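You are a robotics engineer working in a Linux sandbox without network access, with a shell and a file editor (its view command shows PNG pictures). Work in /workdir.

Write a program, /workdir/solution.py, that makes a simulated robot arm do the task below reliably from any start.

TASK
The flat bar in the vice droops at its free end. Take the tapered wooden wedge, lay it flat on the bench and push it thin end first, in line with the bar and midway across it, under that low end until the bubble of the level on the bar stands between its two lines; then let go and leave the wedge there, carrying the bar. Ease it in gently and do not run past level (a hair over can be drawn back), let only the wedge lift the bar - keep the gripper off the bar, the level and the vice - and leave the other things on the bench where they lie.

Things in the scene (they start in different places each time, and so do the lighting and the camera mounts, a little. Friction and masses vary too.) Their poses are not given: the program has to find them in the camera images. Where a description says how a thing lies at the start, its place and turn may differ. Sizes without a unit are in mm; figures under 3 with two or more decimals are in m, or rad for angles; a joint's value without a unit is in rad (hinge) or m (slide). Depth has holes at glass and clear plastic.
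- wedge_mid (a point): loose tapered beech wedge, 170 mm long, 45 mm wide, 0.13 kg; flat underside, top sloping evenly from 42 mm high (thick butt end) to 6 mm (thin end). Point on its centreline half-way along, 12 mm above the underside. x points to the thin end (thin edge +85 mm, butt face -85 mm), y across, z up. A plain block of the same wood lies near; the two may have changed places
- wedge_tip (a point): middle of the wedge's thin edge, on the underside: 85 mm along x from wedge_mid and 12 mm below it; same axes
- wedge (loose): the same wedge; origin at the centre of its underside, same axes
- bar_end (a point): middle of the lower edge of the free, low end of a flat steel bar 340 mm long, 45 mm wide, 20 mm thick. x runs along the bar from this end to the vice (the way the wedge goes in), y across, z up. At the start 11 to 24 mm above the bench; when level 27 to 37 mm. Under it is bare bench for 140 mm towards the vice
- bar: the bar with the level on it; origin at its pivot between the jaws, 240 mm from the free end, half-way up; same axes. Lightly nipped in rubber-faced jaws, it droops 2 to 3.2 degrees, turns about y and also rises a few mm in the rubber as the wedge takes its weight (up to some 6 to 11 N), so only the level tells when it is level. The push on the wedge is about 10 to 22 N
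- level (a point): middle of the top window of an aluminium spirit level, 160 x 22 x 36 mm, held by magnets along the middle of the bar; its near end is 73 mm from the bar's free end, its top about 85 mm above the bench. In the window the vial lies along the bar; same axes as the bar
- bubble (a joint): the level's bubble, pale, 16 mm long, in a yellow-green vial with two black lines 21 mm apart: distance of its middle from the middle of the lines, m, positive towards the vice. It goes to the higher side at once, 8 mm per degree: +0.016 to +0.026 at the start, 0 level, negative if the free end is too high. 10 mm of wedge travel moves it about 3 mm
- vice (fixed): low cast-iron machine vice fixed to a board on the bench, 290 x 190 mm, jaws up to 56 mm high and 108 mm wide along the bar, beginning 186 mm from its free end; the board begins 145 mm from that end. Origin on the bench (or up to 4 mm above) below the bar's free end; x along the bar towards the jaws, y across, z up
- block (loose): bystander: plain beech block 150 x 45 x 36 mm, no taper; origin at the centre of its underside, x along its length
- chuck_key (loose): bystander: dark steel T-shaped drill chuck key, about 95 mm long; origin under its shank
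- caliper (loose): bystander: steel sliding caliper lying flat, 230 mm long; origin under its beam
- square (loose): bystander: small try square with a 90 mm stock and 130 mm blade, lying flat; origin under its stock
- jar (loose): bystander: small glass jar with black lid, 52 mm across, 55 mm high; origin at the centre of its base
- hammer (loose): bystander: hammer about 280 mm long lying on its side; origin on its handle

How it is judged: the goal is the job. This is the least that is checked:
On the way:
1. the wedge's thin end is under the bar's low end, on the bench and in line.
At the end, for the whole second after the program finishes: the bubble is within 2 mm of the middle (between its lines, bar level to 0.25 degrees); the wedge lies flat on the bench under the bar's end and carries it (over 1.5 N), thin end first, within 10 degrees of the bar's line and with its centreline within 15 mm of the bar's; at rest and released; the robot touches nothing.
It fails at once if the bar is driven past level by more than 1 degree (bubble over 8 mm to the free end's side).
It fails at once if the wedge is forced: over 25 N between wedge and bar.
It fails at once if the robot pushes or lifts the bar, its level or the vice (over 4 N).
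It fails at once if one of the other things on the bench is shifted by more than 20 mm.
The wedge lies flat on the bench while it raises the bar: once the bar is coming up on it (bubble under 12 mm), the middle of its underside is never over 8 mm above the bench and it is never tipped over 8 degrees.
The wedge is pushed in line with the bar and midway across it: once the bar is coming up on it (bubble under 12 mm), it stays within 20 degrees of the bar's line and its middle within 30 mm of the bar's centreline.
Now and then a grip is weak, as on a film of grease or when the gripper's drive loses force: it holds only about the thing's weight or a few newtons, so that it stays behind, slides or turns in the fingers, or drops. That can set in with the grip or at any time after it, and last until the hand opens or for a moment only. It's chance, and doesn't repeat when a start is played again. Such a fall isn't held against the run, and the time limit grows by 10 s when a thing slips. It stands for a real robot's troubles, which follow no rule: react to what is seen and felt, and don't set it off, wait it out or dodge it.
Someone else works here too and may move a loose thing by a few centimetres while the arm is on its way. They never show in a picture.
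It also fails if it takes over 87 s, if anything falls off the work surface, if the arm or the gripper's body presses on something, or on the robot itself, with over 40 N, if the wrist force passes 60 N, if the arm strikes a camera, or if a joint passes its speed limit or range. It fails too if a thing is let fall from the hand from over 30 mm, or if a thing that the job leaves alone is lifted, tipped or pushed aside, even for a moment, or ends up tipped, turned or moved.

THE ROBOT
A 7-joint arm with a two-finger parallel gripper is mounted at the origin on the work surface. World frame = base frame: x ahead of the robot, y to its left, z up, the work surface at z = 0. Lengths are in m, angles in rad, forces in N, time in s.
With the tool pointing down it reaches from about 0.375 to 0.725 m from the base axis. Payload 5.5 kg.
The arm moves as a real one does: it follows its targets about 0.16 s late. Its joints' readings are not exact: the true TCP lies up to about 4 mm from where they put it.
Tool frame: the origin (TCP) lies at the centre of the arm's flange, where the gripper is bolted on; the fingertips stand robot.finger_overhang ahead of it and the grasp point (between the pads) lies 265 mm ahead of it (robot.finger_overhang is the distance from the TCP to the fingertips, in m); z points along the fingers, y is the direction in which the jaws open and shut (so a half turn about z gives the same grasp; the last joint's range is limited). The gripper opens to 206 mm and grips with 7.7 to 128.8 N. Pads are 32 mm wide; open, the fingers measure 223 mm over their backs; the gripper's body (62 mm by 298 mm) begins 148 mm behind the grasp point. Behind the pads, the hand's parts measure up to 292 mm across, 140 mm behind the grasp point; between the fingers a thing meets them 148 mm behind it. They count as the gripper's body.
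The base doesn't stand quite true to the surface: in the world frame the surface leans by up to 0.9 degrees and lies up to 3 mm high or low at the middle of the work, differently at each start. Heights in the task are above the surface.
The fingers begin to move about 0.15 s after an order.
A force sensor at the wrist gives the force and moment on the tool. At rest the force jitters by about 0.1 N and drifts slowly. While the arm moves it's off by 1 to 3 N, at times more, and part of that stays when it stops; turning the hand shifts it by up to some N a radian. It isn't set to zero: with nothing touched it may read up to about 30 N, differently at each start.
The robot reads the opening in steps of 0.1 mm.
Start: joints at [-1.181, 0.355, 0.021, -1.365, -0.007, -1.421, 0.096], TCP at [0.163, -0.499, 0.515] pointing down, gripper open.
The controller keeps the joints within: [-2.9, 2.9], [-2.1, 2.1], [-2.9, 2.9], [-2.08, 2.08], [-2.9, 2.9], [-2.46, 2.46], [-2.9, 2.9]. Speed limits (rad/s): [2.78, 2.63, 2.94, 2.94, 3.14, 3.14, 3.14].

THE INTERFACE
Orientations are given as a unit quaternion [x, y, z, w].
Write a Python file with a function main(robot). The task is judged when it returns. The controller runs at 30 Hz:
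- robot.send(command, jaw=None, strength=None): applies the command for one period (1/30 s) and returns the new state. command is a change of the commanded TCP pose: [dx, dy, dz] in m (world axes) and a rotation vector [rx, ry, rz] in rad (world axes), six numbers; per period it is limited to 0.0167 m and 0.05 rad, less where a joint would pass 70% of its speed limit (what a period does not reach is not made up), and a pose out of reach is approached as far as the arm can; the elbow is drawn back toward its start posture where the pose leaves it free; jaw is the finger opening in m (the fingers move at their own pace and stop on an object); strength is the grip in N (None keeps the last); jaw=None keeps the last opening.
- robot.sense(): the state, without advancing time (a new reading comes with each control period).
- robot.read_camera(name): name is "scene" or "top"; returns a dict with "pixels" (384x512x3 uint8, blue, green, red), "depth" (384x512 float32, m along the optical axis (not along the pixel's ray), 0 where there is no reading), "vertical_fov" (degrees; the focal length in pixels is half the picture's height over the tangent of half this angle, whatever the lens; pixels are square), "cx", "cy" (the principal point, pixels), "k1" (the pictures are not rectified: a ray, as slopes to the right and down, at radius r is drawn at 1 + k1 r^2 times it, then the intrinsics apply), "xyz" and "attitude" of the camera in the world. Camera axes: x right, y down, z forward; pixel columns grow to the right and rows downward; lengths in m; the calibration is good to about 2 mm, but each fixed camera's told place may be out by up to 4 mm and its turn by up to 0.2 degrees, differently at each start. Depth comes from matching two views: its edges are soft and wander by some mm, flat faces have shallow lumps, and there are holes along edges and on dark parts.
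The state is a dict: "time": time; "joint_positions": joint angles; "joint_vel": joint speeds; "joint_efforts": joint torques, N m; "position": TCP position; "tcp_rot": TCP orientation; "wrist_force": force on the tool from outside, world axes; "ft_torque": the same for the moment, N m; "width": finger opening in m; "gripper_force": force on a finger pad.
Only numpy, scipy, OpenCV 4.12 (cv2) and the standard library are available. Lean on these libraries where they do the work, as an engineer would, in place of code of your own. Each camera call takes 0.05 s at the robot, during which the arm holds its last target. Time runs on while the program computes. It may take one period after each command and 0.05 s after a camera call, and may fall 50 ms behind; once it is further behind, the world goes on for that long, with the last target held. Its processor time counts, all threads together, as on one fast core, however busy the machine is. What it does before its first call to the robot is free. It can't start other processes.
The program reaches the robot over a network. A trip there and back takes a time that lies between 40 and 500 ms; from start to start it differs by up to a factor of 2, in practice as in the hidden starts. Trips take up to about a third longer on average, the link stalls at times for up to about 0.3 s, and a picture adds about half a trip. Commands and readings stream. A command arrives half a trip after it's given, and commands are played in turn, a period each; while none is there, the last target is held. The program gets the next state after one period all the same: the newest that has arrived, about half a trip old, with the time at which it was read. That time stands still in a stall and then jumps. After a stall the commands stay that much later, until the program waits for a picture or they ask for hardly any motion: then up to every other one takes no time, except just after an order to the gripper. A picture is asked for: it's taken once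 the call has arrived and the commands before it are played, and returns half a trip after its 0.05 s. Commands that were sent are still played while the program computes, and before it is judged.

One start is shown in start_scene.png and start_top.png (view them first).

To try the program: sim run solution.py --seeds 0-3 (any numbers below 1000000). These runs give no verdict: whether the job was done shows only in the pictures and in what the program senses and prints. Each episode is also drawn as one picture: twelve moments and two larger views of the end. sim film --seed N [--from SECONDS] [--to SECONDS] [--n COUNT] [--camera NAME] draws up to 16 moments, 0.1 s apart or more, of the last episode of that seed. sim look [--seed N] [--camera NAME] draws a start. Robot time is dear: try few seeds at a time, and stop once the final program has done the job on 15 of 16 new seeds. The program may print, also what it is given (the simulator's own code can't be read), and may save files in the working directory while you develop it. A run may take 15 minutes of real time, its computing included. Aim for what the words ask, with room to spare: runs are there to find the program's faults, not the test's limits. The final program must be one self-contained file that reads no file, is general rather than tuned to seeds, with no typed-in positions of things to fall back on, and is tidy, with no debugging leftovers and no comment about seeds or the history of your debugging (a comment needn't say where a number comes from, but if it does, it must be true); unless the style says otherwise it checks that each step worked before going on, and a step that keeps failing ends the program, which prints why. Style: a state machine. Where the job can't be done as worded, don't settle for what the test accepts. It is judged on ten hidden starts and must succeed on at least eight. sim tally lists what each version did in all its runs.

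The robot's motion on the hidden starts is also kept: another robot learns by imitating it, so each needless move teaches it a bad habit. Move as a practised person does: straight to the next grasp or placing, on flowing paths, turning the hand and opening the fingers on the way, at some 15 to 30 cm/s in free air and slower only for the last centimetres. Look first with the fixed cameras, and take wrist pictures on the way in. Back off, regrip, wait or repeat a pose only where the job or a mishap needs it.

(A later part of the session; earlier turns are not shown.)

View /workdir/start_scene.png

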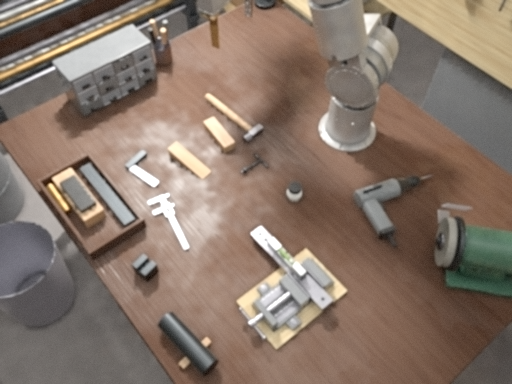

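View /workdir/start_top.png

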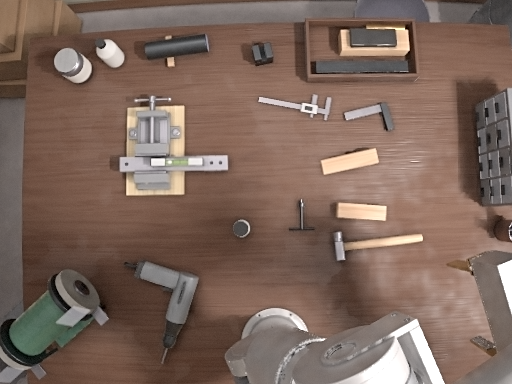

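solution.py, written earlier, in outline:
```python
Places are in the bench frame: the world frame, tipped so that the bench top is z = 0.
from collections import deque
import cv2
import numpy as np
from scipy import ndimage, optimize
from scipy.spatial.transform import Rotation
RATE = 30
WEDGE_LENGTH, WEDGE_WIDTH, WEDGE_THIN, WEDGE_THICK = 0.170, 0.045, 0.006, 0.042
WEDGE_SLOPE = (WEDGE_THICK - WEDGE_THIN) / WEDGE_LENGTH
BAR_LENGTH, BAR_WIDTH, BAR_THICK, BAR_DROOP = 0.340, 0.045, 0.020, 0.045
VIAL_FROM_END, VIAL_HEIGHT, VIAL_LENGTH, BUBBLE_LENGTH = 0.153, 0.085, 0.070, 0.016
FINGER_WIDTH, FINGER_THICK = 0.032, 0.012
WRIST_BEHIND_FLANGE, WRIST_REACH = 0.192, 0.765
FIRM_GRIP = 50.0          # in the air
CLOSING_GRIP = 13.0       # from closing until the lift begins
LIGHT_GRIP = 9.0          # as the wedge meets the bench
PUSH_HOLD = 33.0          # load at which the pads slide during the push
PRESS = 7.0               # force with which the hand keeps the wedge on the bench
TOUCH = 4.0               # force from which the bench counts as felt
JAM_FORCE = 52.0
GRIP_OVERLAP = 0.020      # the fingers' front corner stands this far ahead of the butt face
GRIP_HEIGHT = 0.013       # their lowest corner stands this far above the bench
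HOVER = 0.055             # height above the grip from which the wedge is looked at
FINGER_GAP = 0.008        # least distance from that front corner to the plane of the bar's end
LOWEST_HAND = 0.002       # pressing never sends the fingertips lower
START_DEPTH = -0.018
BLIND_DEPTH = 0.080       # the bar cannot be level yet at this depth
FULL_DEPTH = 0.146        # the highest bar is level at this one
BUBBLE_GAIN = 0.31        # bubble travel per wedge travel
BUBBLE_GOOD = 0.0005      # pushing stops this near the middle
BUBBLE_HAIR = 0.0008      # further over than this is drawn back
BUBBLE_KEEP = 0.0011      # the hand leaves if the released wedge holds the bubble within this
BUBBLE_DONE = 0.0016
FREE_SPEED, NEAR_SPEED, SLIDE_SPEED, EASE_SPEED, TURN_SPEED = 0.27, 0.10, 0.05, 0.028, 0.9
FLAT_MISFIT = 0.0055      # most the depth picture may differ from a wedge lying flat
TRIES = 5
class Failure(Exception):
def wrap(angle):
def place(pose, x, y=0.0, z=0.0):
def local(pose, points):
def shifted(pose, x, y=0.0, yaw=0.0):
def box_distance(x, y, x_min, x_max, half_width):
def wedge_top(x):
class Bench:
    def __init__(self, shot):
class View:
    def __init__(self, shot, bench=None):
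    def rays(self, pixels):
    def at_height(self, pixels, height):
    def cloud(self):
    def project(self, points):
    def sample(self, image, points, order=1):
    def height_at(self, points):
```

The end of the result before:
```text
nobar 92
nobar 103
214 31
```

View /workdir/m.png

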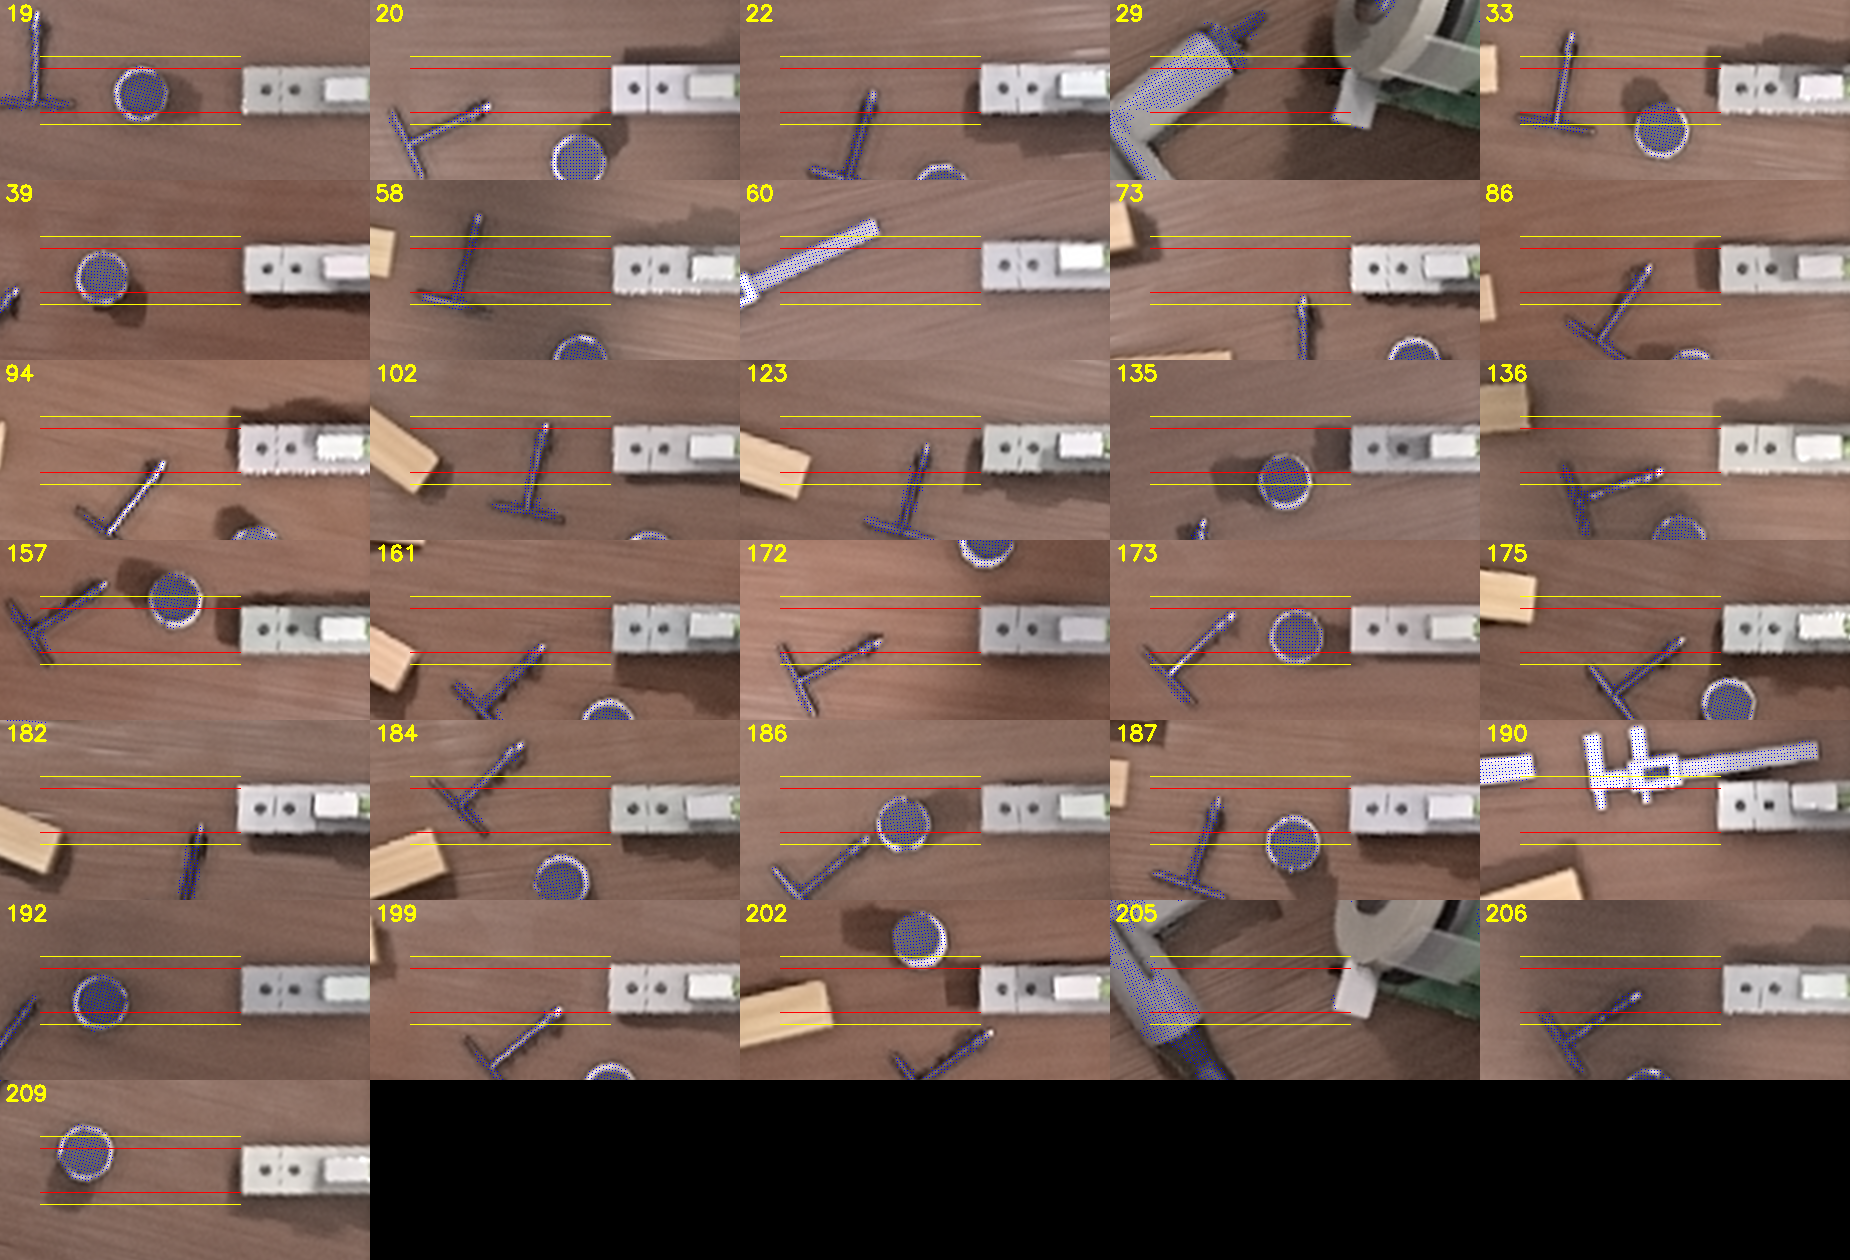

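```bash
cd /workdir; cat > opt.py <<'E'
import pickle,numpy as np
import solution as S
from solution import *
from scipy.spatial import cKDTree
D=pickle.load(open('data/lanes.pkl','rb'));D={s:d for s,d in D.items() if s not in(29,205)}
for s,(bar,T) in D.items():
    t=cKDTree(T[:,:2]);n=t.query_ball_point(T[:,:2],.02,return_length=True);core=T[n>112]
    T[:,2]=.01
    if len(core): T[cKDTree(core[:,:2]).query(T[:,:2])[0]<.03,2]=.055
base=S.clearance
def low(things,wedge):
    x,y=local(wedge,things);return np.where(things[:,2]<.015,box_distance(x,y,-.085,.085,.0225),base(things,wedge))
def none(things,wedge):
    x,y=local(wedge,things);return box_distance(x,y,-.085,.085,.0225)
def blocked(keys):
    o=[]
    for s in keys:
        try: Lane(D[s][0],.052,D[s][1])
        except Failure:o.append(s)
    return o
B=blocked(D);print(len(D),len(B))
for name,c in(('fingers',base),('over low',low),('no fingers',none)):
  for lead,ld in((22,6),(35,6),(35,8),(35,10)):
    S.clearance=c;Lane.LEAD_SLANT=np.radians(lead);Lane.LOADED_SLANT=np.radians(ld);Lane.SWING=np.radians(3 if lead==22 else 8);b=blocked(B);print(name,lead,ld,len(b),sorted(set(B)-set(b)))
x=[s for s,(bar,T) in D.items() if (box_distance(*local(bar,T),-.175,-.015,.0225)==0).any()];print('in own path',len(x))
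E
python3 opt.py
```

```text
212 28
fingers 22 6 28 []
fingers 35 6 28 []
fingers 35 8 28 []
fingers 35 10 26 [20, 73]
over low 22 6 22 [20, 73, 136, 161, 172, 199]
over low 35 6 21 [20, 58, 73, 136, 161, 172, 199]
over low 35 8 19 [20, 58, 73, 94, 136, 161, 172, 182, 199]
over low 35 10 17 [20, 22, 58, 73, 94, 136, 161, 172, 182, 199, 202]
no fingers 22 6 20 [20, 73, 136, 161, 172, 199, 202, 209]
no fingers 35 6 19 [20, 58, 73, 136, 161, 172, 199, 202, 209]
no fingers 35 8 16 [20, 33, 58, 73, 94, 136, 161, 172, 182, 199, 202, 209]
no fingers 35 10 13 [20, 22, 33, 58, 73, 94, 135, 136, 161, 172, 182, 190, 199, 202, 209]
in own path 35
```

```bash
cd /workdir && cat solution.py | sed -n 1,480p
```

```bash
cd /workdir && cat solution.py | sed -n 481,1000p
```

```bash
cd /workdir && sim tally | tail -40; ls
```

```text
"""Level a drooping bar by pushing a wedge under its free end.

The wedge is gripped by the sides of its butt with the hand leaning back, which keeps the
fingers off the bar and the wrist out of the top camera's view of the level. It is set down in
front of the bar and pushed in by ever shorter strokes, the bubble being read after each.

Places are in the bench frame: the world frame, tipped so that the bench top is z = 0.
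A flat pose is (x, y, yaw); a hand pose is (x, y, z, yaw, lean) of the point between the fingertips.
"""
from collections import deque

import cv2
import numpy as np
from scipy import ndimage, optimize
from scipy.spatial.transform import Rotation

RATE = 30

WEDGE_LENGTH, WEDGE_WIDTH, WEDGE_THIN, WEDGE_THICK = 0.170, 0.045, 0.006, 0.042
WEDGE_SLOPE = (WEDGE_THICK - WEDGE_THIN) / WEDGE_LENGTH
BAR_LENGTH, BAR_WIDTH, BAR_THICK, BAR_DROOP = 0.340, 0.045, 0.020, 0.045
VIAL_FROM_END, VIAL_HEIGHT, VIAL_LENGTH, BUBBLE_LENGTH = 0.153, 0.085, 0.070, 0.016
FINGER_WIDTH, FINGER_THICK = 0.032, 0.012
WRIST_BEHIND_FLANGE, WRIST_REACH = 0.192, 0.765

# The arm is stiff, so while the wedge is on the bench it is held loosely enough for the pads to slide.
FIRM_GRIP = 50.0          # in the air
CLOSING_GRIP = 13.0       # from closing until the lift begins
LIGHT_GRIP = 9.0          # as the wedge meets the bench
PUSH_HOLD = 33.0          # load at which the pads slide during the push
PRESS = 7.0               # force with which the hand keeps the wedge on the bench
TOUCH = 4.0               # force from which the bench counts as felt
JAM_FORCE = 52.0

GRIP_OVERLAP = 0.020      # the fingers' front corner stands this far ahead of the butt face
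GRIP_HEIGHT = 0.013       # their lowest corner stands this far above the bench
HOVER = 0.055             # height above the grip from which the wedge is looked at
FINGER_GAP = 0.008        # least distance from that front corner to the plane of the bar's end
LOWEST_HAND = 0.002       # pressing never sends the fingertips lower

# A depth is how far the wedge's thin edge is in under the bar's end.
START_DEPTH = -0.018
BLIND_DEPTH = 0.080       # the bar cannot be level yet at this depth
FULL_DEPTH = 0.146        # the highest bar is level at this one
BUBBLE_GAIN = 0.31        # bubble travel per wedge travel
BUBBLE_GOOD = 0.0005      # pushing stops this near the middle
BUBBLE_HAIR = 0.0008      # further over than this is drawn back
BUBBLE_KEEP = 0.0011      # the hand leaves if the released wedge holds the bubble within this
BUBBLE_DONE = 0.0016

FREE_SPEED, NEAR_SPEED, SLIDE_SPEED, EASE_SPEED, TURN_SPEED = 0.27, 0.10, 0.05, 0.028, 0.9
FLAT_MISFIT = 0.0055      # most the depth picture may differ from a wedge lying flat
TRIES = 5


class Failure(Exception):
    """The job cannot go on."""


# ---------------------------------------------------------------- geometry

def wrap(angle):
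    return (angle + np.pi) % (2 * np.pi) - np.pi


def place(pose, x, y=0.0, z=0.0):
    """Points given in the frame of a flat pose, in the bench frame."""
    c, s = np.cos(pose[2]), np.sin(pose[2])
    x, y, z = np.broadcast_arrays(x, y, z)
    return np.stack([pose[0] + c * x - s * y, pose[1] + s * x + c * y, z], axis=-1)


def local(pose, points):
    """The x and y of bench-frame points in the frame of a flat pose."""
    c, s = np.cos(pose[2]), np.sin(pose[2])
    dx, dy = points[..., 0] - pose[0], points[..., 1] - pose[1]
    return c * dx + s * dy, c * dy - s * dx


def shifted(pose, x, y=0.0, yaw=0.0):
    return np.append(place(pose, x, y)[:2], pose[2] + yaw)


def box_distance(x, y, x_min, x_max, half_width):
    return np.hypot(np.maximum(0, np.maximum(x_min - x, x - x_max)), np.maximum(0, abs(y) - half_width))


def wedge_top(x):
    return WEDGE_THIN + WEDGE_SLOPE * (WEDGE_LENGTH / 2 - x)


# ---------------------------------------------------------------- seeing

class Bench:
    """The bench plane, fitted to a depth picture."""

    def __init__(self, shot):
        points = View(shot).cloud()[::3, ::3].reshape(-1, 3)
        reach = np.hypot(points[:, 0], points[:, 1])
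        points = points[(reach > 0.3) & (reach < 0.8) & (abs(points[:, 2]) < 0.025)]
        if len(points) < 500:
            raise Failure("the bench is not in the top picture")
        middle = points.mean(axis=0)
        terms = np.c_[points[:, :2] - middle[:2], np.ones(len(points))]
        fit = optimize.least_squares(lambda c: terms @ c - points[:, 2], np.zeros(3), jac=lambda c: terms,
                                     loss="cauchy", f_scale=0.003).x
        self.rotation = Rotation.from_rotvec([fit[1], -fit[0], 0])
        self.seen_origin = np.array([0, 0, fit[2] - fit[:2] @ middle[:2]])
        # Most of the height the camera reports is its own error; the arm goes by a small part of it.
        self.arm_origin = self.seen_origin - [0, 0, 0.75 * fit[2]]


class View:
    """One picture with its camera model, in the bench frame (the world frame if no bench is given)."""

    def __init__(self, shot, bench=None):
        self.blue, self.green, self.red = cv2.split(shot["pixels"].astype(np.float32))
        self.depth = shot["depth"]
        self.focal = self.depth.shape[0] / 2 / np.tan(np.radians(shot["vertical_fov"]) / 2)
        self.centre, self.k1 = np.array([shot["cx"], shot["cy"]]), shot["k1"]
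        self.origin, rotation = np.asarray(shot["xyz"]), Rotation.from_quat(shot["attitude"])
        if bench is not None:
            self.origin = bench.rotation.inv().apply(self.origin - bench.seen_origin)
            rotation = bench.rotation.inv() * rotation
        self.rotation = rotation.as_matrix()
        self._cloud = self._nearest = None

    def rays(self, pixels):
        matrix = np.array([[self.focal, 0, self.centre[0]], [0, self.focal, self.centre[1]], [0, 0, 1]])
        slopes = cv2.undistortPoints(pixels.reshape(-1, 1, 2).astype(np.float32), matrix,
                                     np.array([self.k1, 0, 0, 0])).reshape(pixels.shape)
        return slopes @ self.rotation[:, :2].T + self.rotation[:, 2]

    def at_height(self, pixels, height):
        rays = self.rays(pixels)
        return self.origin + rays * ((height - self.origin[2]) / rays[..., 2])[..., None]

    def cloud(self):
        """The point seen at each pixel; a hole takes the depth of the nearest reading."""
        if self._cloud is None:
            nearest = ndimage.distance_transform_edt(self.depth == 0, return_distances=False, return_indices=True)
            depth = cv2.medianBlur(self.depth[tuple(nearest)], 3)
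            pixels = np.dstack(np.indices(depth.shape)[::-1])
            self._cloud = (self.origin + self.rays(pixels) * depth[..., None]).astype(np.float32)
        return self._cloud

    def project(self, points):
        inner = (points - self.origin) @ self.rotation
        slopes = inner[..., :2] / inner[..., 2:]
        slopes = slopes * (1 + self.k1 * (slopes ** 2).sum(axis=-1, keepdims=True))
        return slopes * self.focal + self.centre, inner[..., 2]

    def sample(self, image, points, order=1):
        pixels = self.project(points)[0]
        return ndimage.map_coordinates(image, [pixels[..., 1], pixels[..., 0]], order=order, mode="nearest")

    def height_at(self, points):
        return self.sample(self.cloud()[..., 2], points)

    def hidden(self, points):
        """Whether something well above the points, such as the arm, is in front of them."""
        if self._nearest is None:
            self._nearest = cv2.erode(np.where(self.depth > 0, self.depth, np.float32(9)), np.ones((5, 5)))
        return self.sample(self._nearest, points, order=0) < self.project(points)[1] - 0.08

    def woodness(self):
        return self.green + 2 * (self.green - self.blue)

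    def pale_wood(self):
        """Mask of wood that is much paler than the bench around it."""
        woodness = self.woodness()
        around = cv2.medianBlur(np.clip(woodness / 2, 0, 255).astype(np.uint8), 61) * 2.0
        return (woodness > around + 55) & (self.red - self.blue > 30)

    def warmth(self):
        """High on wood, in light or shadow, and near zero on metal."""
        return (self.red - self.blue) / ((self.red + self.green + self.blue) / 3 + 10)


def fit_outline(view, image, pose, outline, contrast):
    """Move a flat pose until an outline lies on the edges where the image falls off outwards.

    Each row of the outline is x, y, z and the outward normal's x, y. Gives None if it is not there.
    """
    x, y, z, nx, ny = outline.T
    terms = np.c_[nx, ny, x * ny - y * nx]
    for span in (0.016, 0.009, 0.006):
        steps = np.arange(-span, span, 0.0005)
        probes = place(pose, x[:, None] + nx[:, None] * steps, y[:, None] + ny[:, None] * steps, z[:, None])
        fall = -ndimage.gaussian_filter1d(view.sample(image, probes), 3, axis=1, order=1, mode="nearest") * 12
        offsets = steps[fall.argmax(axis=1)]
        found = (fall.max(axis=1) > contrast) & ~view.hidden(probes).any(axis=1)
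        if (found & (nx != 0)).sum() < 3 or (found & (ny != 0)).sum() < 6:
            return None
        change = optimize.least_squares(lambda c: terms[found] @ c - offsets[found], np.zeros(3),
                                        jac=lambda c: terms[found], loss="soft_l1", f_scale=0.0015).x
        pose = shifted(pose, *change)
    return pose if np.median(abs(terms[found] @ change - offsets[found])) < 0.003 else None


def outline_of(sides, ends, width, height):
    """Both long edges at the x in sides, and an end edge at each (x, outward sign) in ends."""
    rows = [(x, sign * width / 2, height(x), 0, sign) for x in sides for sign in (-1, 1)]
    rows += [(x, y, height(x), sign, 0) for x, sign in ends for y in np.linspace(-0.3, 0.3, 7) * width]
    return np.array(rows)


def fit_wedge(view, pose, x_min=-WEDGE_LENGTH / 2, x_max=WEDGE_LENGTH / 2):
    """Refine the wedge's pose from the part of its top between x_min and x_max."""
    ends = [(x, np.sign(x)) for x in (x_min, x_max) if abs(x) >= WEDGE_LENGTH / 2]
    outline = outline_of(np.linspace(x_min + 0.006, x_max - 0.006, 20), ends, WEDGE_WIDTH, wedge_top)
    return fit_outline(view, view.woodness(), pose, outline, 25)


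def wedge_misfit(view, pose):
    """How far the heights along a supposed wedge typically are from those of one lying flat."""
    x = np.linspace(-0.07, 0.07, 15)[:, None]
    points = place(pose, x, np.linspace(-0.012, 0.012, 5), wedge_top(x))
    error = (view.height_at(points) - points[..., 2])[~view.hidden(points)]
    return np.percentile(abs(error), 40) if error.size >= 10 else np.inf


def find_wedge(view):
    """Pose of the wedge lying free on the bench: the strip of pale wood that has the right taper."""
    cloud = view.cloud()
    wood = view.pale_wood() & (abs(cloud[..., 2] - 0.02) < 0.035)
    labels, _ = ndimage.label(cv2.morphologyEx(wood.astype(np.uint8), cv2.MORPH_OPEN, np.ones((5, 5))))
    best, best_misfit = None, FLAT_MISFIT
    for label, window in enumerate(ndimage.find_objects(labels), 1):
        points = cloud[window][labels[window] == label]
        middle, size, angle = cv2.minAreaRect(np.ascontiguousarray(points[:, :2]))
        if not (0.07 < max(size) < 0.20 and 0.034 < min(size) < 0.062):
            continue
        strip = np.array([*middle, np.radians(angle + (90 if size[1] > size[0] else 0))])
        slope = np.polyfit(local(strip, points)[0], points[:, 2], 1)[0]
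        if abs(slope) < WEDGE_SLOPE / 2:
            continue
        if slope > 0:
            strip[2] += np.pi
        spare = (max(size) - WEDGE_LENGTH) / 2
        for slide in (spare, -spare):       # either end may be hidden
            pose = fit_wedge(view, shifted(strip, slide))
            misfit = np.inf if pose is None else wedge_misfit(view, pose)
            if misfit < best_misfit:
                best, best_misfit = pose, misfit
    return best


def follow_wedge(view, pose):
    """Pose of the wedge within a few centimetres of where it was, even if the arm hides much of it."""
    cell, reach = 0.002, 0.05
    x = np.arange(-WEDGE_LENGTH / 2 - reach, WEDGE_LENGTH / 2 + reach, cell)
    y = np.arange(-WEDGE_WIDTH / 2 - reach, WEDGE_WIDTH / 2 + reach, cell)
    points = place(pose, x, y[:, None], wedge_top(0))
    woodness, yellow = view.sample(view.woodness(), points), view.sample(view.green - view.blue, points)
    open_to_view = ~view.hidden(points)
    if open_to_view.mean() < 0.2:
        return None
    wood = (woodness > 1.4 * np.median(woodness[open_to_view])) | (yellow > 1.5 * np.median(yellow[open_to_view]) + 6)
    votes = np.where(wood, 1, -1) * open_to_view
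    footprint = np.ones((round(WEDGE_WIDTH / cell), round(WEDGE_LENGTH / cell)), np.float32)
    column, row = cv2.minMaxLoc(cv2.matchTemplate(votes.astype(np.float32), footprint, cv2.TM_CCORR))[3]
    pose = fit_wedge(view, shifted(pose, column * cell - reach, row * cell - reach))
    return pose if pose is not None and wedge_misfit(view, pose) < FLAT_MISFIT else None


def find_wedge_under_bar(view, bar):
    """Pose of the wedge from the part that sticks out from under the bar's end."""
    back = np.arange(0.008, WEDGE_LENGTH + 0.03, 0.001)[:, None]
    wood = np.median(view.sample(view.woodness(), place(bar, -back, np.linspace(-0.012, 0.012, 5), 0.035)), axis=1)
    beyond = np.flatnonzero(wood < wood[:8].mean() - 55)
    if not beyond.size:
        return None
    out = back[beyond[0], 0]
    pose = shifted(bar, WEDGE_LENGTH / 2 - out)
    return fit_wedge(view, pose, x_max=min(out, WEDGE_LENGTH) - WEDGE_LENGTH / 2 - 0.002)


def find_vial(view, near=None):
    """Middle of the yellow-green patch at the level's height, or None."""
    lime = (view.green - 0.7 * view.red - 0.3 * view.blue > 10) & (view.green - view.blue > 20) & (view.red > view.blue)
    labels, _ = ndimage.label(cv2.dilate(lime.astype(np.uint8), np.ones((7, 7))))
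    best, most = None, 12
    for label, window in enumerate(ndimage.find_objects(labels), 1):
        rows, columns = np.nonzero((labels[window] == label) & lime[window])
        if not most < len(rows) < 400:
            continue
        points = view.at_height(np.c_[columns + window[1].start, rows + window[0].start], VIAL_HEIGHT)
        middle = points.mean(axis=0)
        if near is None:
            fits = abs(np.median(view.height_at(points)) - VIAL_HEIGHT) < 0.025
        else:
            fits = np.linalg.norm(middle - near) < 0.04
        if fits:
            best, most = middle, len(rows)
    return best


def find_bar(view):
    """Flat pose of the bar's free end and the height of its underside there, or None."""
    vial = find_vial(view)
    if vial is None:
        return None

    def likeness(pose):
        x = np.linspace(0.02, 0.12, 21)
        top = view.height_at(place(pose, x, 0, 0.05))
        flanks = view.height_at(place(pose, x[:, None], np.array([-0.04, 0.04]), 0.02))
        ridge = view.height_at(place(pose, np.linspace(0.09, 0.22, 21), 0, VIAL_HEIGHT))
        return np.minimum(top, 0.035).mean() - np.minimum(flanks, 0.035).mean() + ridge.mean()

    def half_way_up(x):
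        return 0.028 + BAR_DROOP * x

    guesses = [shifted([vial[0], vial[1], yaw], -VIAL_FROM_END) for yaw in np.radians(np.arange(0, 360, 3))]
    sides = np.r_[np.linspace(0.008, 0.13, 20), np.linspace(BAR_LENGTH - 0.035, BAR_LENGTH - 0.008, 8)]
    outline = outline_of(sides, [(0, -1), (BAR_LENGTH, 1)], BAR_WIDTH, half_way_up)
    pose = fit_outline(view, -view.warmth(), max(guesses, key=likeness), outline, 0.05)
    if pose is None:
        return None
    x = np.linspace(0.012, 0.055, 12)[:, None]
    top = view.height_at(place(pose, x, np.array([-0.008, 0, 0.008]), 0.04)) - BAR_DROOP * x
    return pose, np.median(top) - BAR_THICK


def find_things(view, visible):
    """Points on whatever lies on the visible part of the bench: raised, or greyer than the wood around it."""
    def share(image):
        image = cv2.GaussianBlur(image, (0, 0), 0.7)
        return image / (cv2.medianBlur(np.clip(image, 0, 255).astype(np.uint8), 31) + 0.5)

    # A shadow lowers only the first of these and glare only the second.
    colour = np.maximum(share(2 * (view.red - view.blue)), share(255 * view.warmth()))
    half_way = (1 + cv2.erode(colour, np.ones((5, 5)))) / 2
    labels, count = ndimage.label(colour < np.minimum(half_way, 0.84), np.ones((3, 3)))
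    height, index = view.cloud()[..., 2], np.arange(count + 1)
    real = (index > 0) & (np.bincount(labels.ravel()) > 12) & (ndimage.mean(height, labels, index) > 0.001)
    # Depth rounds off the ends of a wooden block, so its rim is taken from colour, at the height of its top.
    top = np.minimum(cv2.dilate(height, np.ones((13, 13))), 0.04)
    rows, columns = np.nonzero(view.pale_wood() & (top > 0.02) & (height < 0.03) & visible)
    rims = view.at_height(np.c_[columns, rows], top[rows, columns]) if rows.size else np.empty((0, 3))
    return np.r_[view.cloud()[(real[labels] | (height > 0.016)) & visible], rims]


def read_bubble(view, bar):
    """The bubble's distance from the middle of the vial, positive towards the vice, and a weight.

    The weight is 1 or more for a clear bubble, less for one in shadow and 0 if it cannot be read.
    """
    vial = find_vial(view, place(bar, VIAL_FROM_END, 0, VIAL_HEIGHT))
    if vial is None:
        return 0.0, 0.0
    x, y = np.arange(-0.06, 0.06, 0.0002), np.linspace(-0.003, 0.003, 5)
    points = place(shifted(bar, VIAL_FROM_END, local(bar, vial)[1]), x[:, None], y, VIAL_HEIGHT)
    if view.hidden(points[abs(x) < 0.045]).any():
        return 0.0, 0.0
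    blue, green = (view.sample(image, points).mean(axis=1) for image in (view.blue, view.green))
    lime = green - blue
    first, last = x[lime > np.percentile(lime, [15, 80]).mean()][[0, -1]]
    whole = abs(last - first - VIAL_LENGTH) < 0.007
    x = x - ((first + last) / 2 if whole else first + VIAL_LENGTH / 2)
    inside = abs(x) < VIAL_LENGTH / 2 - 0.004

    def pale_spot(profile):
        at, level, scale = x[inside], profile[inside] - np.median(profile[inside]), np.ptp(profile[inside]) + 1e-6
        peak = at[ndimage.uniform_filter1d(level, 50, mode="nearest").argmax()]
        fit = optimize.least_squares(
            lambda c: c[1] * np.exp(-((at - c[0]) / (0.42 * BUBBLE_LENGTH)) ** 2) + c[2] + c[3] * at - level / scale,
            [peak, 1, 0, 0], x_scale=[0.01, 1, 1, 30], loss="soft_l1", f_scale=0.1)
        return fit.x[0], fit.x[1] * scale

    (bright_at, brightness), (white_at, whiteness) = pale_spot(blue), pale_spot(blue / (green + 1))
    bubble = (bright_at + white_at) / 2
    # Only a bubble lying at the far end of the vial may hide that end.
    if brightness < 15 or whiteness < 0.05 or abs(bright_at - white_at) > 0.004 or not (whole or bubble > 0.015):
        return 0.0, 0.0
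    return bubble, (brightness / 65) ** 2


# ---------------------------------------------------------------- planning

def clearance(things, wedge):
    """Distance from each point of the things to the held wedge or the fingers on it."""
    x, y = local(wedge, things)
    butt = -WEDGE_LENGTH / 2
    behind = FINGER_WIDTH - GRIP_OVERLAP + 0.35 * np.maximum(things[:, 2] - GRIP_HEIGHT, 0)
    return np.minimum(box_distance(x, y, butt, -butt, WEDGE_WIDTH / 2),
                      box_distance(x, y, butt - behind, butt + GRIP_OVERLAP, WEDGE_WIDTH / 2 + FINGER_THICK))


class Lane:
    """The wedge's way in: straight along the bar's centreline.

    If something lies in that way, the thin end is led in at a slant and the wedge is swung into line
    as it takes the bar's weight, about a pivot on that line a little way in under the bar.
    """

    LEAD_SLANT, LOADED_SLANT, SWING = np.radians(22), np.radians(6), np.radians(3)
    PIVOT = 0.05
    MARGINS = (0.014, 0.010), (0.011, 0.007), (0.008, 0.005)     # free and loaded, the widest that fits

    def __init__(self, bar, touch_depth, things):
        self.bar = bar
        self.depths = np.arange(START_DEPTH, FULL_DEPTH, 0.005)
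        x, y = local(bar, things)
        self.things = things[(x > -0.26) & (x < 0.11) & (abs(y) < 0.16)]
        free = self.depths < touch_depth
        limits = np.where(free, self.LEAD_SLANT, self.LOADED_SLANT)
        for margins in self.MARGINS:
            plans = [self._plan(side, np.where(free, *margins), limits) for side in (1, -1)]
            plans = [plan for plan in plans if plan is not None]
            if plans:
                self.slants = min(plans, key=lambda plan: abs(plan).sum())
                return
        raise Failure("something lies in front of the bar, so the wedge cannot be pushed in line without moving it")

    def _pose(self, depth, slant):
        return shifted(shifted(self.bar, self.PIVOT, 0, slant), depth - self.PIVOT - WEDGE_LENGTH / 2)

    def _plan(self, side, margins, limits):
        def clear(i, slant):
            return np.all(clearance(self.things, self._pose(self.depths[i], side * slant)) > margins[i])

        slants = np.zeros(len(self.depths))
        for i in reversed(range(len(slants))):
            options = np.arange(slants[i:].max(), limits[i] + 1e-6, np.radians(1))
            slants[i] = next((slant for slant in options if clear(i, slant)), np.nan)
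            if np.isnan(slants[i]):
                return None
        for i in range(1, len(slants)):
            slants[i] = max(slants[i], slants[i - 1] - self.SWING)
        return side * slants if np.all(slants <= limits + 1e-6) else None

    def pose(self, depth):
        return self._pose(depth, np.interp(depth, self.depths, self.slants))


def plan_carry(things, start, goal):
    """The via pose and the lift of the lowest, then straightest, way from one wedge pose to another."""
    way = goal - start
    things = things[np.linalg.norm(things[:, :2] - (start + way / 2)[:2], axis=1) < np.hypot(*way[:2]) / 2 + 0.2]
    aside = np.array([-way[1], way[0], 0]) / max(np.hypot(*way[:2]), 0.1)
    # Things right beside either end are passed as closely as they lie there.
    margins = np.minimum(0.018, np.minimum(clearance(things, start), clearance(things, goal)) - 0.003)
    options = []
    for bulge in (0, 0.025, -0.025, 0.05, -0.05, 0.075, -0.075):
        via = start + way / 2 + bulge * aside
        poses = np.r_[np.linspace(start, via, 10), np.linspace(via, goal, 10)]
        under = np.any([clearance(things, pose) < margins for pose in poses], axis=0)
        lift = 0.020 + (things[under, 2].max() + 0.012 if under.any() else 0)
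        options.append((lift + 0.3 * abs(bulge), lift, via))
    _, lift, via = min(options, key=lambda option: option[0])
    return via, lift


# ---------------------------------------------------------------- moving

class Arm:
    """Streams smooth hand paths and keeps track of the commanded pose."""

    def __init__(self, robot, bench):
        self.robot, self.bench = robot, bench
        self.state = robot.sense()
        self.jaw, self.strength = None, CLOSING_GRIP
        self.strengths = deque([self.strength], maxlen=RATE)
        self.pad_forces = deque([self.pad_force], maxlen=RATE)
        self.forces = deque([self.state["wrist_force"]], maxlen=3)
        self.tare()
        self.adopt()

    def flange(self, pose):
        rotation = self.bench.rotation * Rotation.from_euler("ZY", [pose[3], np.pi - pose[4]])
        tips = self.bench.arm_origin + self.bench.rotation.apply(pose[:3])
        return tips - rotation.apply([0, 0, self.robot.finger_overhang]), rotation

    def measured(self):
        rotation = Rotation.from_quat(self.state["tcp_rot"])
        tips = self.state["position"] + rotation.apply([0, 0, self.robot.finger_overhang])
        forward = (self.bench.rotation.inv() * rotation).apply([-1, 0, 0])
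        return np.r_[self.bench.rotation.inv().apply(tips - self.bench.arm_origin),
```

```text
                     self.reachable_yaw(np.arctan2(forward[1], forward[0]), tips), np.arcsin(forward[2])]

    @staticmethod
    def reachable_yaw(yaw, at):
        """The turn of this yaw that lies within the last joint's range."""
        middle = np.arctan2(at[1], at[0]) + np.pi
        return middle + wrap(yaw - middle)

    def adopt(self):
        """Take the pose at which the resting arm stands as the commanded one."""
        self.pose = self.measured()
        self.sent = self.state["position"], Rotation.from_quat(self.state["tcp_rot"])

    def tare(self):
        self.zero = np.mean(self.forces, axis=0)

    @property
    def force(self):
        return np.mean(self.forces, axis=0) - self.zero

    @property
    def width(self):
        return self.state["width"]

    @property
    def pad_force(self):
        return self.state["gripper_force"]

    @property
    def pinching(self):
        """Whether the pads press as they should, allowing a second for an order to tighten to show."""
        due = max(min(self.strengths), min(self.strength, max(self.pad_forces)))
        return self.pad_force > 0.5 * due

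    def step(self, pose):
        position, rotation = self.flange(pose)
        command = np.r_[position - self.sent[0], (rotation * self.sent[1].inv()).as_rotvec()]
        self.state = self.robot.send(command, jaw=self.jaw, strength=self.strength)
        self.pose, self.sent = np.array(pose), (position, rotation)
        self.forces.append(self.state["wrist_force"])
        self.strengths.append(self.strength)
        self.pad_forces.append(self.pad_force)

    def hold(self, seconds, until=lambda: False):
        for _ in range(round(seconds * RATE)):
            self.step(self.pose)
            if until():
                return True
        return False

    def path(self, legs, blend=0.45):
        """One pose a period through (pose, speed) legs, with the corners and both ends rounded."""
        poses, times = [self.pose], [0.0]
        for pose, speed in legs:
            change = pose - poses[-1]
            times.append(times[-1] + max(np.linalg.norm(change[:3]) / speed,
                                         abs(change[3]) / TURN_SPEED, 2 * abs(change[4]) / TURN_SPEED, 1e-3))
            poses.append(pose)
        half = round(blend * RATE / 2)
        ticks = np.arange(-half, np.ceil(times[-1] * RATE) + half + 1) / RATE
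        track = np.column_stack([np.interp(ticks, times, column) for column in np.transpose(poses)])
        window = np.hanning(2 * half + 3)[1:-1]
        return ndimage.convolve1d(track, window / window.sum(), axis=0, mode="nearest")[1:]

    def move(self, legs, until=lambda: False, blend=0.45):
        """Follow the legs; True if the condition cut the move short."""
        for pose in self.path(legs, blend):
            self.step(pose)
            if until():
                return True
        return False

    def look(self, camera="top"):
        view = View(self.robot.read_camera(camera), self.bench)
        self.state = self.robot.sense()
        self.forces.extend([self.state["wrist_force"]] * self.forces.maxlen)
        return view


def raised(pose, height):
    return pose + [0, 0, height, 0, 0]


def drawn_up(pose, height):
    """The hand pose raised along the fingers, which thus sweep no new ground."""
    return np.r_[place(pose[[0, 1, 3]], -height * np.tan(pose[4]), 0, pose[2] + height), pose[3:]]


# ---------------------------------------------------------------- the job

class Job:
    """The state machine: each state is a method that returns the next one, or None at the end."""

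    def __init__(self, robot):
        self.robot, self.arm = robot, None
        self.setbacks, self.strokes = {}, 0
        self.bar = self.wedge = self.lane = self.bubble = None
        self.things = np.empty((0, 3))
        self.under_bar = False
        self.touch_depth = self.depth = self.target = None      # where the wedge meets the bar, is, and is to go
        self.grip = self.height = self.lean = self.opening = None       # the hand on the wedge
        self.floor = None           # the hand's height when the bench was last felt
        self.push_grip = 17.0

    def run(self):
        state = self.survey
        while state is not None:
            print(f"{self.robot.sense()['time']:5.1f} s  {state.__name__}")
            state = state()

    def setback(self, why, state):
        self.setbacks[why] = self.setbacks.get(why, 0) + 1
        if self.setbacks[why] >= TRIES:
            raise Failure(f"{why}, {TRIES} times")
        print(f"         {why}")
        return state

    # -- helpers

    def map_things(self, view, hand=None):
        """Renew the points on all but the wedge and the bar, keeping the old ones where the arm is in the way."""
        cloud = view.cloud()
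        covered = cloud[..., 2] > 0.11
        if hand is not None:
            covered |= np.linalg.norm(cloud[..., :2] - hand[:2], axis=-1) < 0.07
        covered = cv2.dilate(covered.astype(np.uint8), np.ones((11, 11)))
        things = np.r_[find_things(view, covered == 0), self.things[view.sample(covered, self.things, order=0) > 0]]
        off_wedge = box_distance(*local(self.wedge, things), -WEDGE_LENGTH / 2, WEDGE_LENGTH / 2, WEDGE_WIDTH / 2)
        off_bar = box_distance(*local(self.bar, things), 0, BAR_LENGTH, BAR_WIDTH / 2)
        self.things = things[(off_wedge > 0.012) & (off_bar > 0.014) & (np.hypot(things[:, 0], things[:, 1]) < 0.95)]

    def plan_grip(self):
        """Choose the hand's lean and opening, and its pose on the wedge."""
        butt = place(self.wedge, -WEDGE_LENGTH / 2)
        arm_length = self.robot.finger_overhang + WRIST_BEHIND_FLANGE
        self.lean = next((lean for lean in np.arange(0.34, 0.1, -0.02) if np.linalg.norm(
            place(self.wedge, -WEDGE_LENGTH / 2 - arm_length * np.sin(lean))) < WRIST_REACH), 0.1)
        overlap = GRIP_OVERLAP
        if self.under_bar and self.bubble is not None:     # what sticks out once level must hold the fingers
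            left = WEDGE_LENGTH - self.depth_of(self.wedge) - self.bubble / BUBBLE_GAIN
            overlap = np.clip(left - FINGER_GAP - 0.003, 0.012, GRIP_OVERLAP)
        self.grip = np.array([-WEDGE_LENGTH / 2 + overlap - FINGER_WIDTH / 2 * np.cos(self.lean), 0])
        self.height = GRIP_HEIGHT + FINGER_WIDTH / 2 * np.sin(self.lean)
        self.wedge[2] = Arm.reachable_yaw(self.wedge[2], butt)
        x, y = local(self.wedge, self.things)
        beside = (abs(x - self.grip[0]) < FINGER_WIDTH) & (abs(y) > WEDGE_WIDTH / 2) & (self.things[:, 2] > 0.007)
        room = np.min(abs(y[beside]), initial=1.0) - WEDGE_WIDTH / 2 - FINGER_THICK
        self.opening = WEDGE_WIDTH + np.clip(room, 0.016, 0.032)

    def hand_on(self, wedge):
        """The hand pose that goes with a pose of the wedge on the bench."""
        x, y, yaw = shifted(wedge, *self.grip)
        return np.array([x, y, self.height, yaw, self.lean])

    def depth_of(self, wedge):
        return local(self.bar, place(wedge, WEDGE_LENGTH / 2))[0]

    def holding(self):
        """Whether the fingers stand at the wedge's width and pinch it."""
        return abs(self.arm.width - WEDGE_WIDTH) < 0.004 and self.arm.pinching

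    def open_hand(self):
        """Open just enough to free the wedge, and least where something stands beside the fingers."""
        arm = self.arm
        room = np.min(clearance(self.things, shifted(arm.pose[[0, 1, 3]], *-self.grip)), initial=1.0)
        arm.jaw = arm.width + np.clip(2 * (room - 0.004), 0.005, 0.014)
        if not arm.hold(2.0, lambda: arm.width > arm.jaw - 0.003):
            raise Failure("the fingers do not open")

    def close_hand(self, strength):
        arm = self.arm
        arm.jaw, arm.strength = 0.0, strength
        arm.hold(1.5, lambda: (arm.pad_force > strength / 2 and self.holding()) or arm.width < WEDGE_WIDTH - 0.004)
        return self.holding()

    def read_level(self):
        """The bubble from the top camera, helped by the scene camera if it is hidden or dim there."""
        readings = []
        for camera in ("top", "scene") * 2:
            readings.append(read_bubble(self.arm.look(camera), self.bar))
            bubbles, weights = np.transpose(readings)
            if weights.sum() >= 1 or (camera == "scene" and weights.any()):
                bubble = np.average(bubbles, weights=weights)
                print(f"         bubble {bubble * 1000:+.1f} mm")
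                return bubble
        raise Failure("the bubble cannot be made out in either camera")

    def press(self, pose):
        """Step to a hand pose at the height that keeps the wedge down on the bench.

        Joint friction lets the hand sag or ride up by a few millimetres. The height at which the bench
        was last felt is kept; returns how far the hand, and with it the wedge's butt, is above that.
        """
        arm = self.arm
        height, force = arm.measured()[2], arm.force[2]
        if force > TOUCH:
            self.floor = height
        lift = max(height - self.floor, 0)
        climb = 0.00006 * (force - PRESS) - 1.2 * lift
        arm.step(np.r_[pose[:2], max(arm.pose[2] + climb / RATE, LOWEST_HAND), pose[3:]])
        if np.linalg.norm(arm.force) > JAM_FORCE:
            raise Failure("the wedge is jammed")
        return lift

    # -- states

    def survey(self):
        """Find the bench, the bar, the wedge and the way in, before anything moves."""
        shot = self.robot.read_camera("top")
        bench = Bench(shot)
        view = View(shot, bench)
        found, self.wedge = find_bar(view), find_wedge(view)
        if found is None or self.wedge is None:
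            return self.setback(f"the {'bar' if found is None else 'wedge'} is not seen", self.survey)
        self.bar, end_height = found
        self.bar[2] = Arm.reachable_yaw(self.bar[2], self.bar)
        self.touch_depth = (np.clip(end_height, 0.011, 0.024) - WEDGE_THIN) / WEDGE_SLOPE
        bubble, weight = read_bubble(view, self.bar)
        self.bubble = bubble if weight else None
        self.map_things(view)
        self.lane = Lane(self.bar, self.touch_depth, self.things)
        self.arm = Arm(self.robot, bench)
        return self.approach

    def approach(self):
        self.plan_grip()
        self.arm.jaw = self.opening
        self.arm.move([(raised(self.hand_on(self.wedge), HOVER), FREE_SPEED)], blend=0.6)
        return self.inspect

    def inspect(self):
        """Look from just above the wedge, which may have been moved meanwhile."""
        view = self.arm.look()
        if np.linalg.norm((self.arm.measured() - self.arm.pose)[:3]) > 0.015:
            self.arm.adopt()
        wedge = find_wedge_under_bar(view, self.bar) if self.under_bar else follow_wedge(view, self.wedge)
        if wedge is None:
            wedge = find_wedge(view)
        if wedge is None:
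            return self.setback("the wedge is not seen lying flat", self.stand_aside)
        self.wedge = wedge
        depth, aside = local(self.bar, place(wedge, WEDGE_LENGTH / 2))
        self.under_bar = depth > -0.006 and abs(aside) < BAR_WIDTH      # too near the bar to be lifted
        if not self.under_bar:
            self.map_things(view, self.arm.pose)
            self.lane = Lane(self.bar, self.touch_depth, self.things)
        return self.grasp

    def stand_aside(self):
        """Lift the hand and swing it back about the base, out of the top camera's view of the wedge."""
        up = drawn_up(self.arm.pose, max(self.height + HOVER - self.arm.pose[2], 0))
        swing = -0.12 * np.sign(np.sin(up[3] - np.arctan2(up[1], up[0])))
        back = np.r_[place((0, 0, swing), up[0], up[1], max(up[2], 0.10)), up[3:]]
        self.arm.move([(up, 0.15), (back, FREE_SPEED)])
        return self.inspect

    def grasp(self):
        """Come down astride the wedge's butt and close on it."""
        arm = self.arm
        self.plan_grip()
        grip = self.hand_on(self.wedge)
        arm.jaw = self.opening
        arm.tare()
        legs = [(raised(grip, HOVER - 0.008), 0.18), (raised(grip, 0.015), NEAR_SPEED), (grip, 0.06)]
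        if arm.move(legs, lambda: arm.force[2] > 8):
            arm.move([(raised(arm.pose, HOVER), NEAR_SPEED)], blend=0.15)
            return self.setback("the fingers met something on the way down", self.inspect)
        if self.under_bar:
            arm.hold(0.3)
            arm.tare()
            self.depth, self.floor = self.depth_of(self.wedge), arm.measured()[2]
            return self.take_hold
        if not self.close_hand(CLOSING_GRIP):
            return self.setback("the fingers did not get hold of the wedge", self.let_go)
        return self.carry

    def carry(self):
        """Bring the wedge to just above the start of the lane, watching the grip."""
        arm = self.arm
        goal = self.lane.pose(START_DEPTH)
        bar = place(self.bar, np.linspace(0, 0.14, 15)[:, None], np.linspace(-0.5, 0.5, 5) * BAR_WIDTH, VIAL_HEIGHT)
        via, lift = plan_carry(np.r_[self.things, bar.reshape(-1, 3)], self.wedge, goal)
        rise = 0.15 if lift > 0.04 else NEAR_SPEED
        legs = [(raised(self.hand_on(pose), height), speed) for pose, height, speed in (
            (self.wedge, lift, rise), (via, lift, 0.2), (goal, lift, 0.2), (goal, 0.007, rise), (goal, 0.003, 0.02))]
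        for pose in arm.path(legs):
            if pose[2] > max(arm.pose[2], self.height + 0.007):
                arm.strength = FIRM_GRIP
            elif pose[2] < min(arm.pose[2], self.height + 0.008) and arm.strength == FIRM_GRIP:
                arm.strength = LIGHT_GRIP
            arm.step(pose)
            self.wedge = shifted(pose[[0, 1, 3]], *-self.grip)
            if arm.width < WEDGE_WIDTH - 0.004:
                return self.setback("the wedge slipped out of the fingers", self.stand_aside)
            if not self.holding() and np.all(clearance(self.things, self.wedge) > 0.005):
                return self.setback("the grip has gone weak", self.put_down)
        return self.set_down

    def put_down(self):
        """Lower a weakly held wedge onto the free bench below it, to take it anew.

        The hand comes to rest first: it must not go down on a wedge that has already dropped.
        """
        arm = self.arm

        def dropped():
            return abs(arm.width - WEDGE_WIDTH) > 0.0015 or arm.pad_force < 0.3

        if not arm.hold(0.7, dropped):
            arm.strength = LIGHT_GRIP
            arm.move([(raised(self.hand_on(self.wedge), 0.003), 0.05)], dropped, blend=0.2)
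        return self.stand_aside if arm.width < WEDGE_WIDTH - 0.004 else self.let_go

    def set_down(self):
        """Lower the lightly held wedge until the bench is felt, and see where it lies in the hand."""
        arm = self.arm
        arm.tare()
        arm.move([(raised(self.hand_on(self.wedge), -0.006), 0.008)], lambda: arm.force[2] > 6, blend=0.1)
        view = arm.look()
        if not self.holding():
            return self.setback("the grip has gone weak", self.let_go)
        if arm.force[2] < TOUCH:
            return self.setback("the bench is not felt through the wedge", self.let_go)
        if view.hidden(place(self.wedge, np.linspace(0.04, 0.095, 6), 0, 0.01)).any():
            seen = self.wedge       # the wrist is in the way: feel alone must do
        else:
            seen = fit_wedge(view, self.wedge, x_min=-0.04)
        if seen is None:
            return self.setback("the wedge is not seen where it was set down", self.let_go)
        self.wedge = shifted([*place(seen, 0.03)[:2], arm.pose[3]], -0.03)      # the pads set its yaw
        grip = np.array(local(self.wedge, arm.pose))
        if np.linalg.norm(grip - self.grip) > 0.011:
            return self.setback("the wedge has slid in the fingers", self.let_go)
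        self.grip = grip
        # The pads slid at the force now felt, which tells how hard they must pinch for the push.
        self.push_grip = float(np.clip(LIGHT_GRIP * PUSH_HOLD / np.linalg.norm(arm.force), 14, 22))
        arm.strength = self.push_grip
        self.depth, self.target, self.floor = self.depth_of(self.wedge), BLIND_DEPTH, arm.measured()[2]
        return self.push

    def take_hold(self):
        """Close on the wedge where it lies under the bar."""
        if not self.close_hand(self.push_grip):
            return self.setback("the fingers did not get hold of the wedge", self.let_go)
        self.bubble = self.read_level()
        return self.aim

    def push(self):
        """One stroke along the lane to the target depth."""
        arm = self.arm
        depths = np.linspace(self.depth, self.target, 2 + int(abs(self.target - self.depth) / 0.005))[1:]
        speeds = np.where(depths < self.touch_depth - 0.010, SLIDE_SPEED, EASE_SPEED)
        astray = arm.pose - self.hand_on(self.lane.pose(self.depth))
        fading = np.clip(1 - abs(depths - self.depth) / 0.03, 0, 1)
        poses = np.array([self.hand_on(self.lane.pose(depth)) for depth in depths]) + fading[:, None] * astray
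        self.under_bar = True
        for pose in arm.path(zip(poses, speeds), blend=0.35):
            self.press(pose)
            if not self.holding():
                return self.setback("the grip gave way during the push", self.let_go)
        for tick in range(2 * RATE):
            if self.press(arm.pose) < 0.0003 and tick >= 4:
                break
        return self.gauge

    def gauge(self):
        """Read the level and check that the wedge went along with the hand."""
        before, self.bubble = self.bubble, self.read_level()
        butt_lift = max(self.arm.measured()[2] - self.floor, 0)
        self.bubble += butt_lift * self.target / WEDGE_LENGTH * BUBBLE_GAIN / WEDGE_SLOPE    # as if it lay flat
        travel = self.target - max(self.depth, self.touch_depth + 0.020)
        self.depth = self.target
        if before is not None and travel > 0.006 and before - self.bubble < 0.5 * BUBBLE_GAIN * travel - 0.001:
            return self.setback("the fingers slid along the wedge", self.let_go)
        return self.aim

    def aim(self):
        """Choose the next stroke from the bubble."""
        if -BUBBLE_HAIR < self.bubble < BUBBLE_GOOD:
            return self.release
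        self.strokes += 1
        if self.strokes > 15:
            raise Failure("the bubble does not come to the middle")
        share = 0.88 if self.bubble > 0.003 else 1.0      # a long stroke stops short of level
        wanted = max(self.depth + share * self.bubble / BUBBLE_GAIN, BLIND_DEPTH)
        front_corner = self.grip[0] + FINGER_WIDTH / 2 * np.cos(self.lean)
        limit = WEDGE_LENGTH / 2 - front_corner - FINGER_GAP
        self.target = min(wanted, limit)
        if (wanted - self.target) * BUBBLE_GAIN > BUBBLE_GOOD:
            return self.setback("the fingers would come too near the bar", self.let_go)
        return self.push

    def let_go(self):
        """After a mishap: free the wedge before looking for it again."""
        self.open_hand()
        if self.under_bar:
            return self.stand_aside
        self.arm.move([(drawn_up(self.arm.pose, HOVER), 0.15)])
        return self.inspect

    def release(self):
        """Open, and check that the bar stays level on the wedge alone."""
        self.open_hand()
        self.bubble = self.read_level()
        if abs(self.bubble) > BUBBLE_KEEP:
            self.arm.tare()
            self.floor = self.arm.measured()[2]
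            return self.setback("the bar settled off level", self.take_hold)
        return self.withdraw

    def withdraw(self):
        """Lift the hand clear and read the level once more."""
        self.arm.move([(drawn_up(self.arm.pose, 0.09), 0.18)])
        self.bubble = self.read_level()
        if abs(self.bubble) > BUBBLE_DONE:
            return self.setback("the bar settled off level", self.inspect)
        print("done: the wedge carries the bar level")
        return None


def main(robot):
    try:
        Job(robot).run()
    except Failure as failure:
        print("stopped:", failure)
```

```text
versions 1-3: 11 runs
version 4, dev.py: 2 runs, on seeds 0-1; peak wrist force 60 N, highest fall 0 mm, largest shift of a thing to be left alone 0 mm
version 5, dev.py: 2 runs, on seeds 0-1; peak wrist force 39 N, highest fall 0 mm, largest shift of a thing to be left alone 1 mm
version 6, dev.py: 4 runs, on seeds 0-3; peak wrist force 36 N, highest fall 0 mm, largest shift of a thing to be left alone 5 mm
version 7, dev.py: 9 runs, on seeds 4-12; peak wrist force 44 N, highest fall 0 mm, largest shift of a thing to be left alone 6 mm
version 8, dev.py: 9 runs, on seeds 6-7,12,19,33,39,58,73,97; peak wrist force 34 N, highest fall 0 mm, largest shift of a thing to be left alone 4 mm
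version 9, devf.py: 5 runs, on seeds 0-3,5; peak wrist force 66 N, highest fall 10 mm, largest shift of a thing to be left alone 3 mm
version 10, devf.py: 2 runs, on seeds 1,5; peak wrist force 37 N, highest fall 7 mm, largest shift of a thing to be left alone 0 mm
version 11, dev.py: 4 runs, on seeds 5,8,14,31; peak wrist force 40 N, highest fall 0 mm, largest shift of a thing to be left alone 0 mm
version 12, solution.py: 16 runs, on seeds 1000-1015; peak wrist force 35 N, highest fall 0 mm, largest shift of a thing to be left alone 0 mm
version 13, dev.py: 5 runs, on seeds 1000,1007-1008,1011-1012; peak wrist force 34 N, highest fall 0 mm, largest shift of a thing to be left alone 0 mm
version 14, solution.py: 16 runs, on seeds 2000-2015; peak wrist force 36 N, highest fall 0 mm, largest shift of a thing to be left alone 0 mm
version 15, dev.py: 4 runs, on seeds 2001,2004,2008,2012; peak wrist force 31 N, highest fall 0 mm, largest shift of a thing to be left alone 0 mm
The program as it stands hasn't run.
an.py
be.py
bub.py
bub2.py
cap.py
cl.py
data
dev.py
devf.py
e1.py
ed.py
ends.png
exp1.py
fault.txt
h.png
k.py
k.txt
ky.py
lg.py
lib0.py
ln.py
looks
m.png
m2.png
m_scene.png
m_top.png
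opt.py
pics
r1.txt
r2.txt
rate.py
solution.py
start_scene.png
start_top.png
t1.py
t2.py
t3.py
t4.py
t5.py
t6.py
t7.py
th.py
v1.py
v2.py
v3.py
wrap.txt
z.png
```

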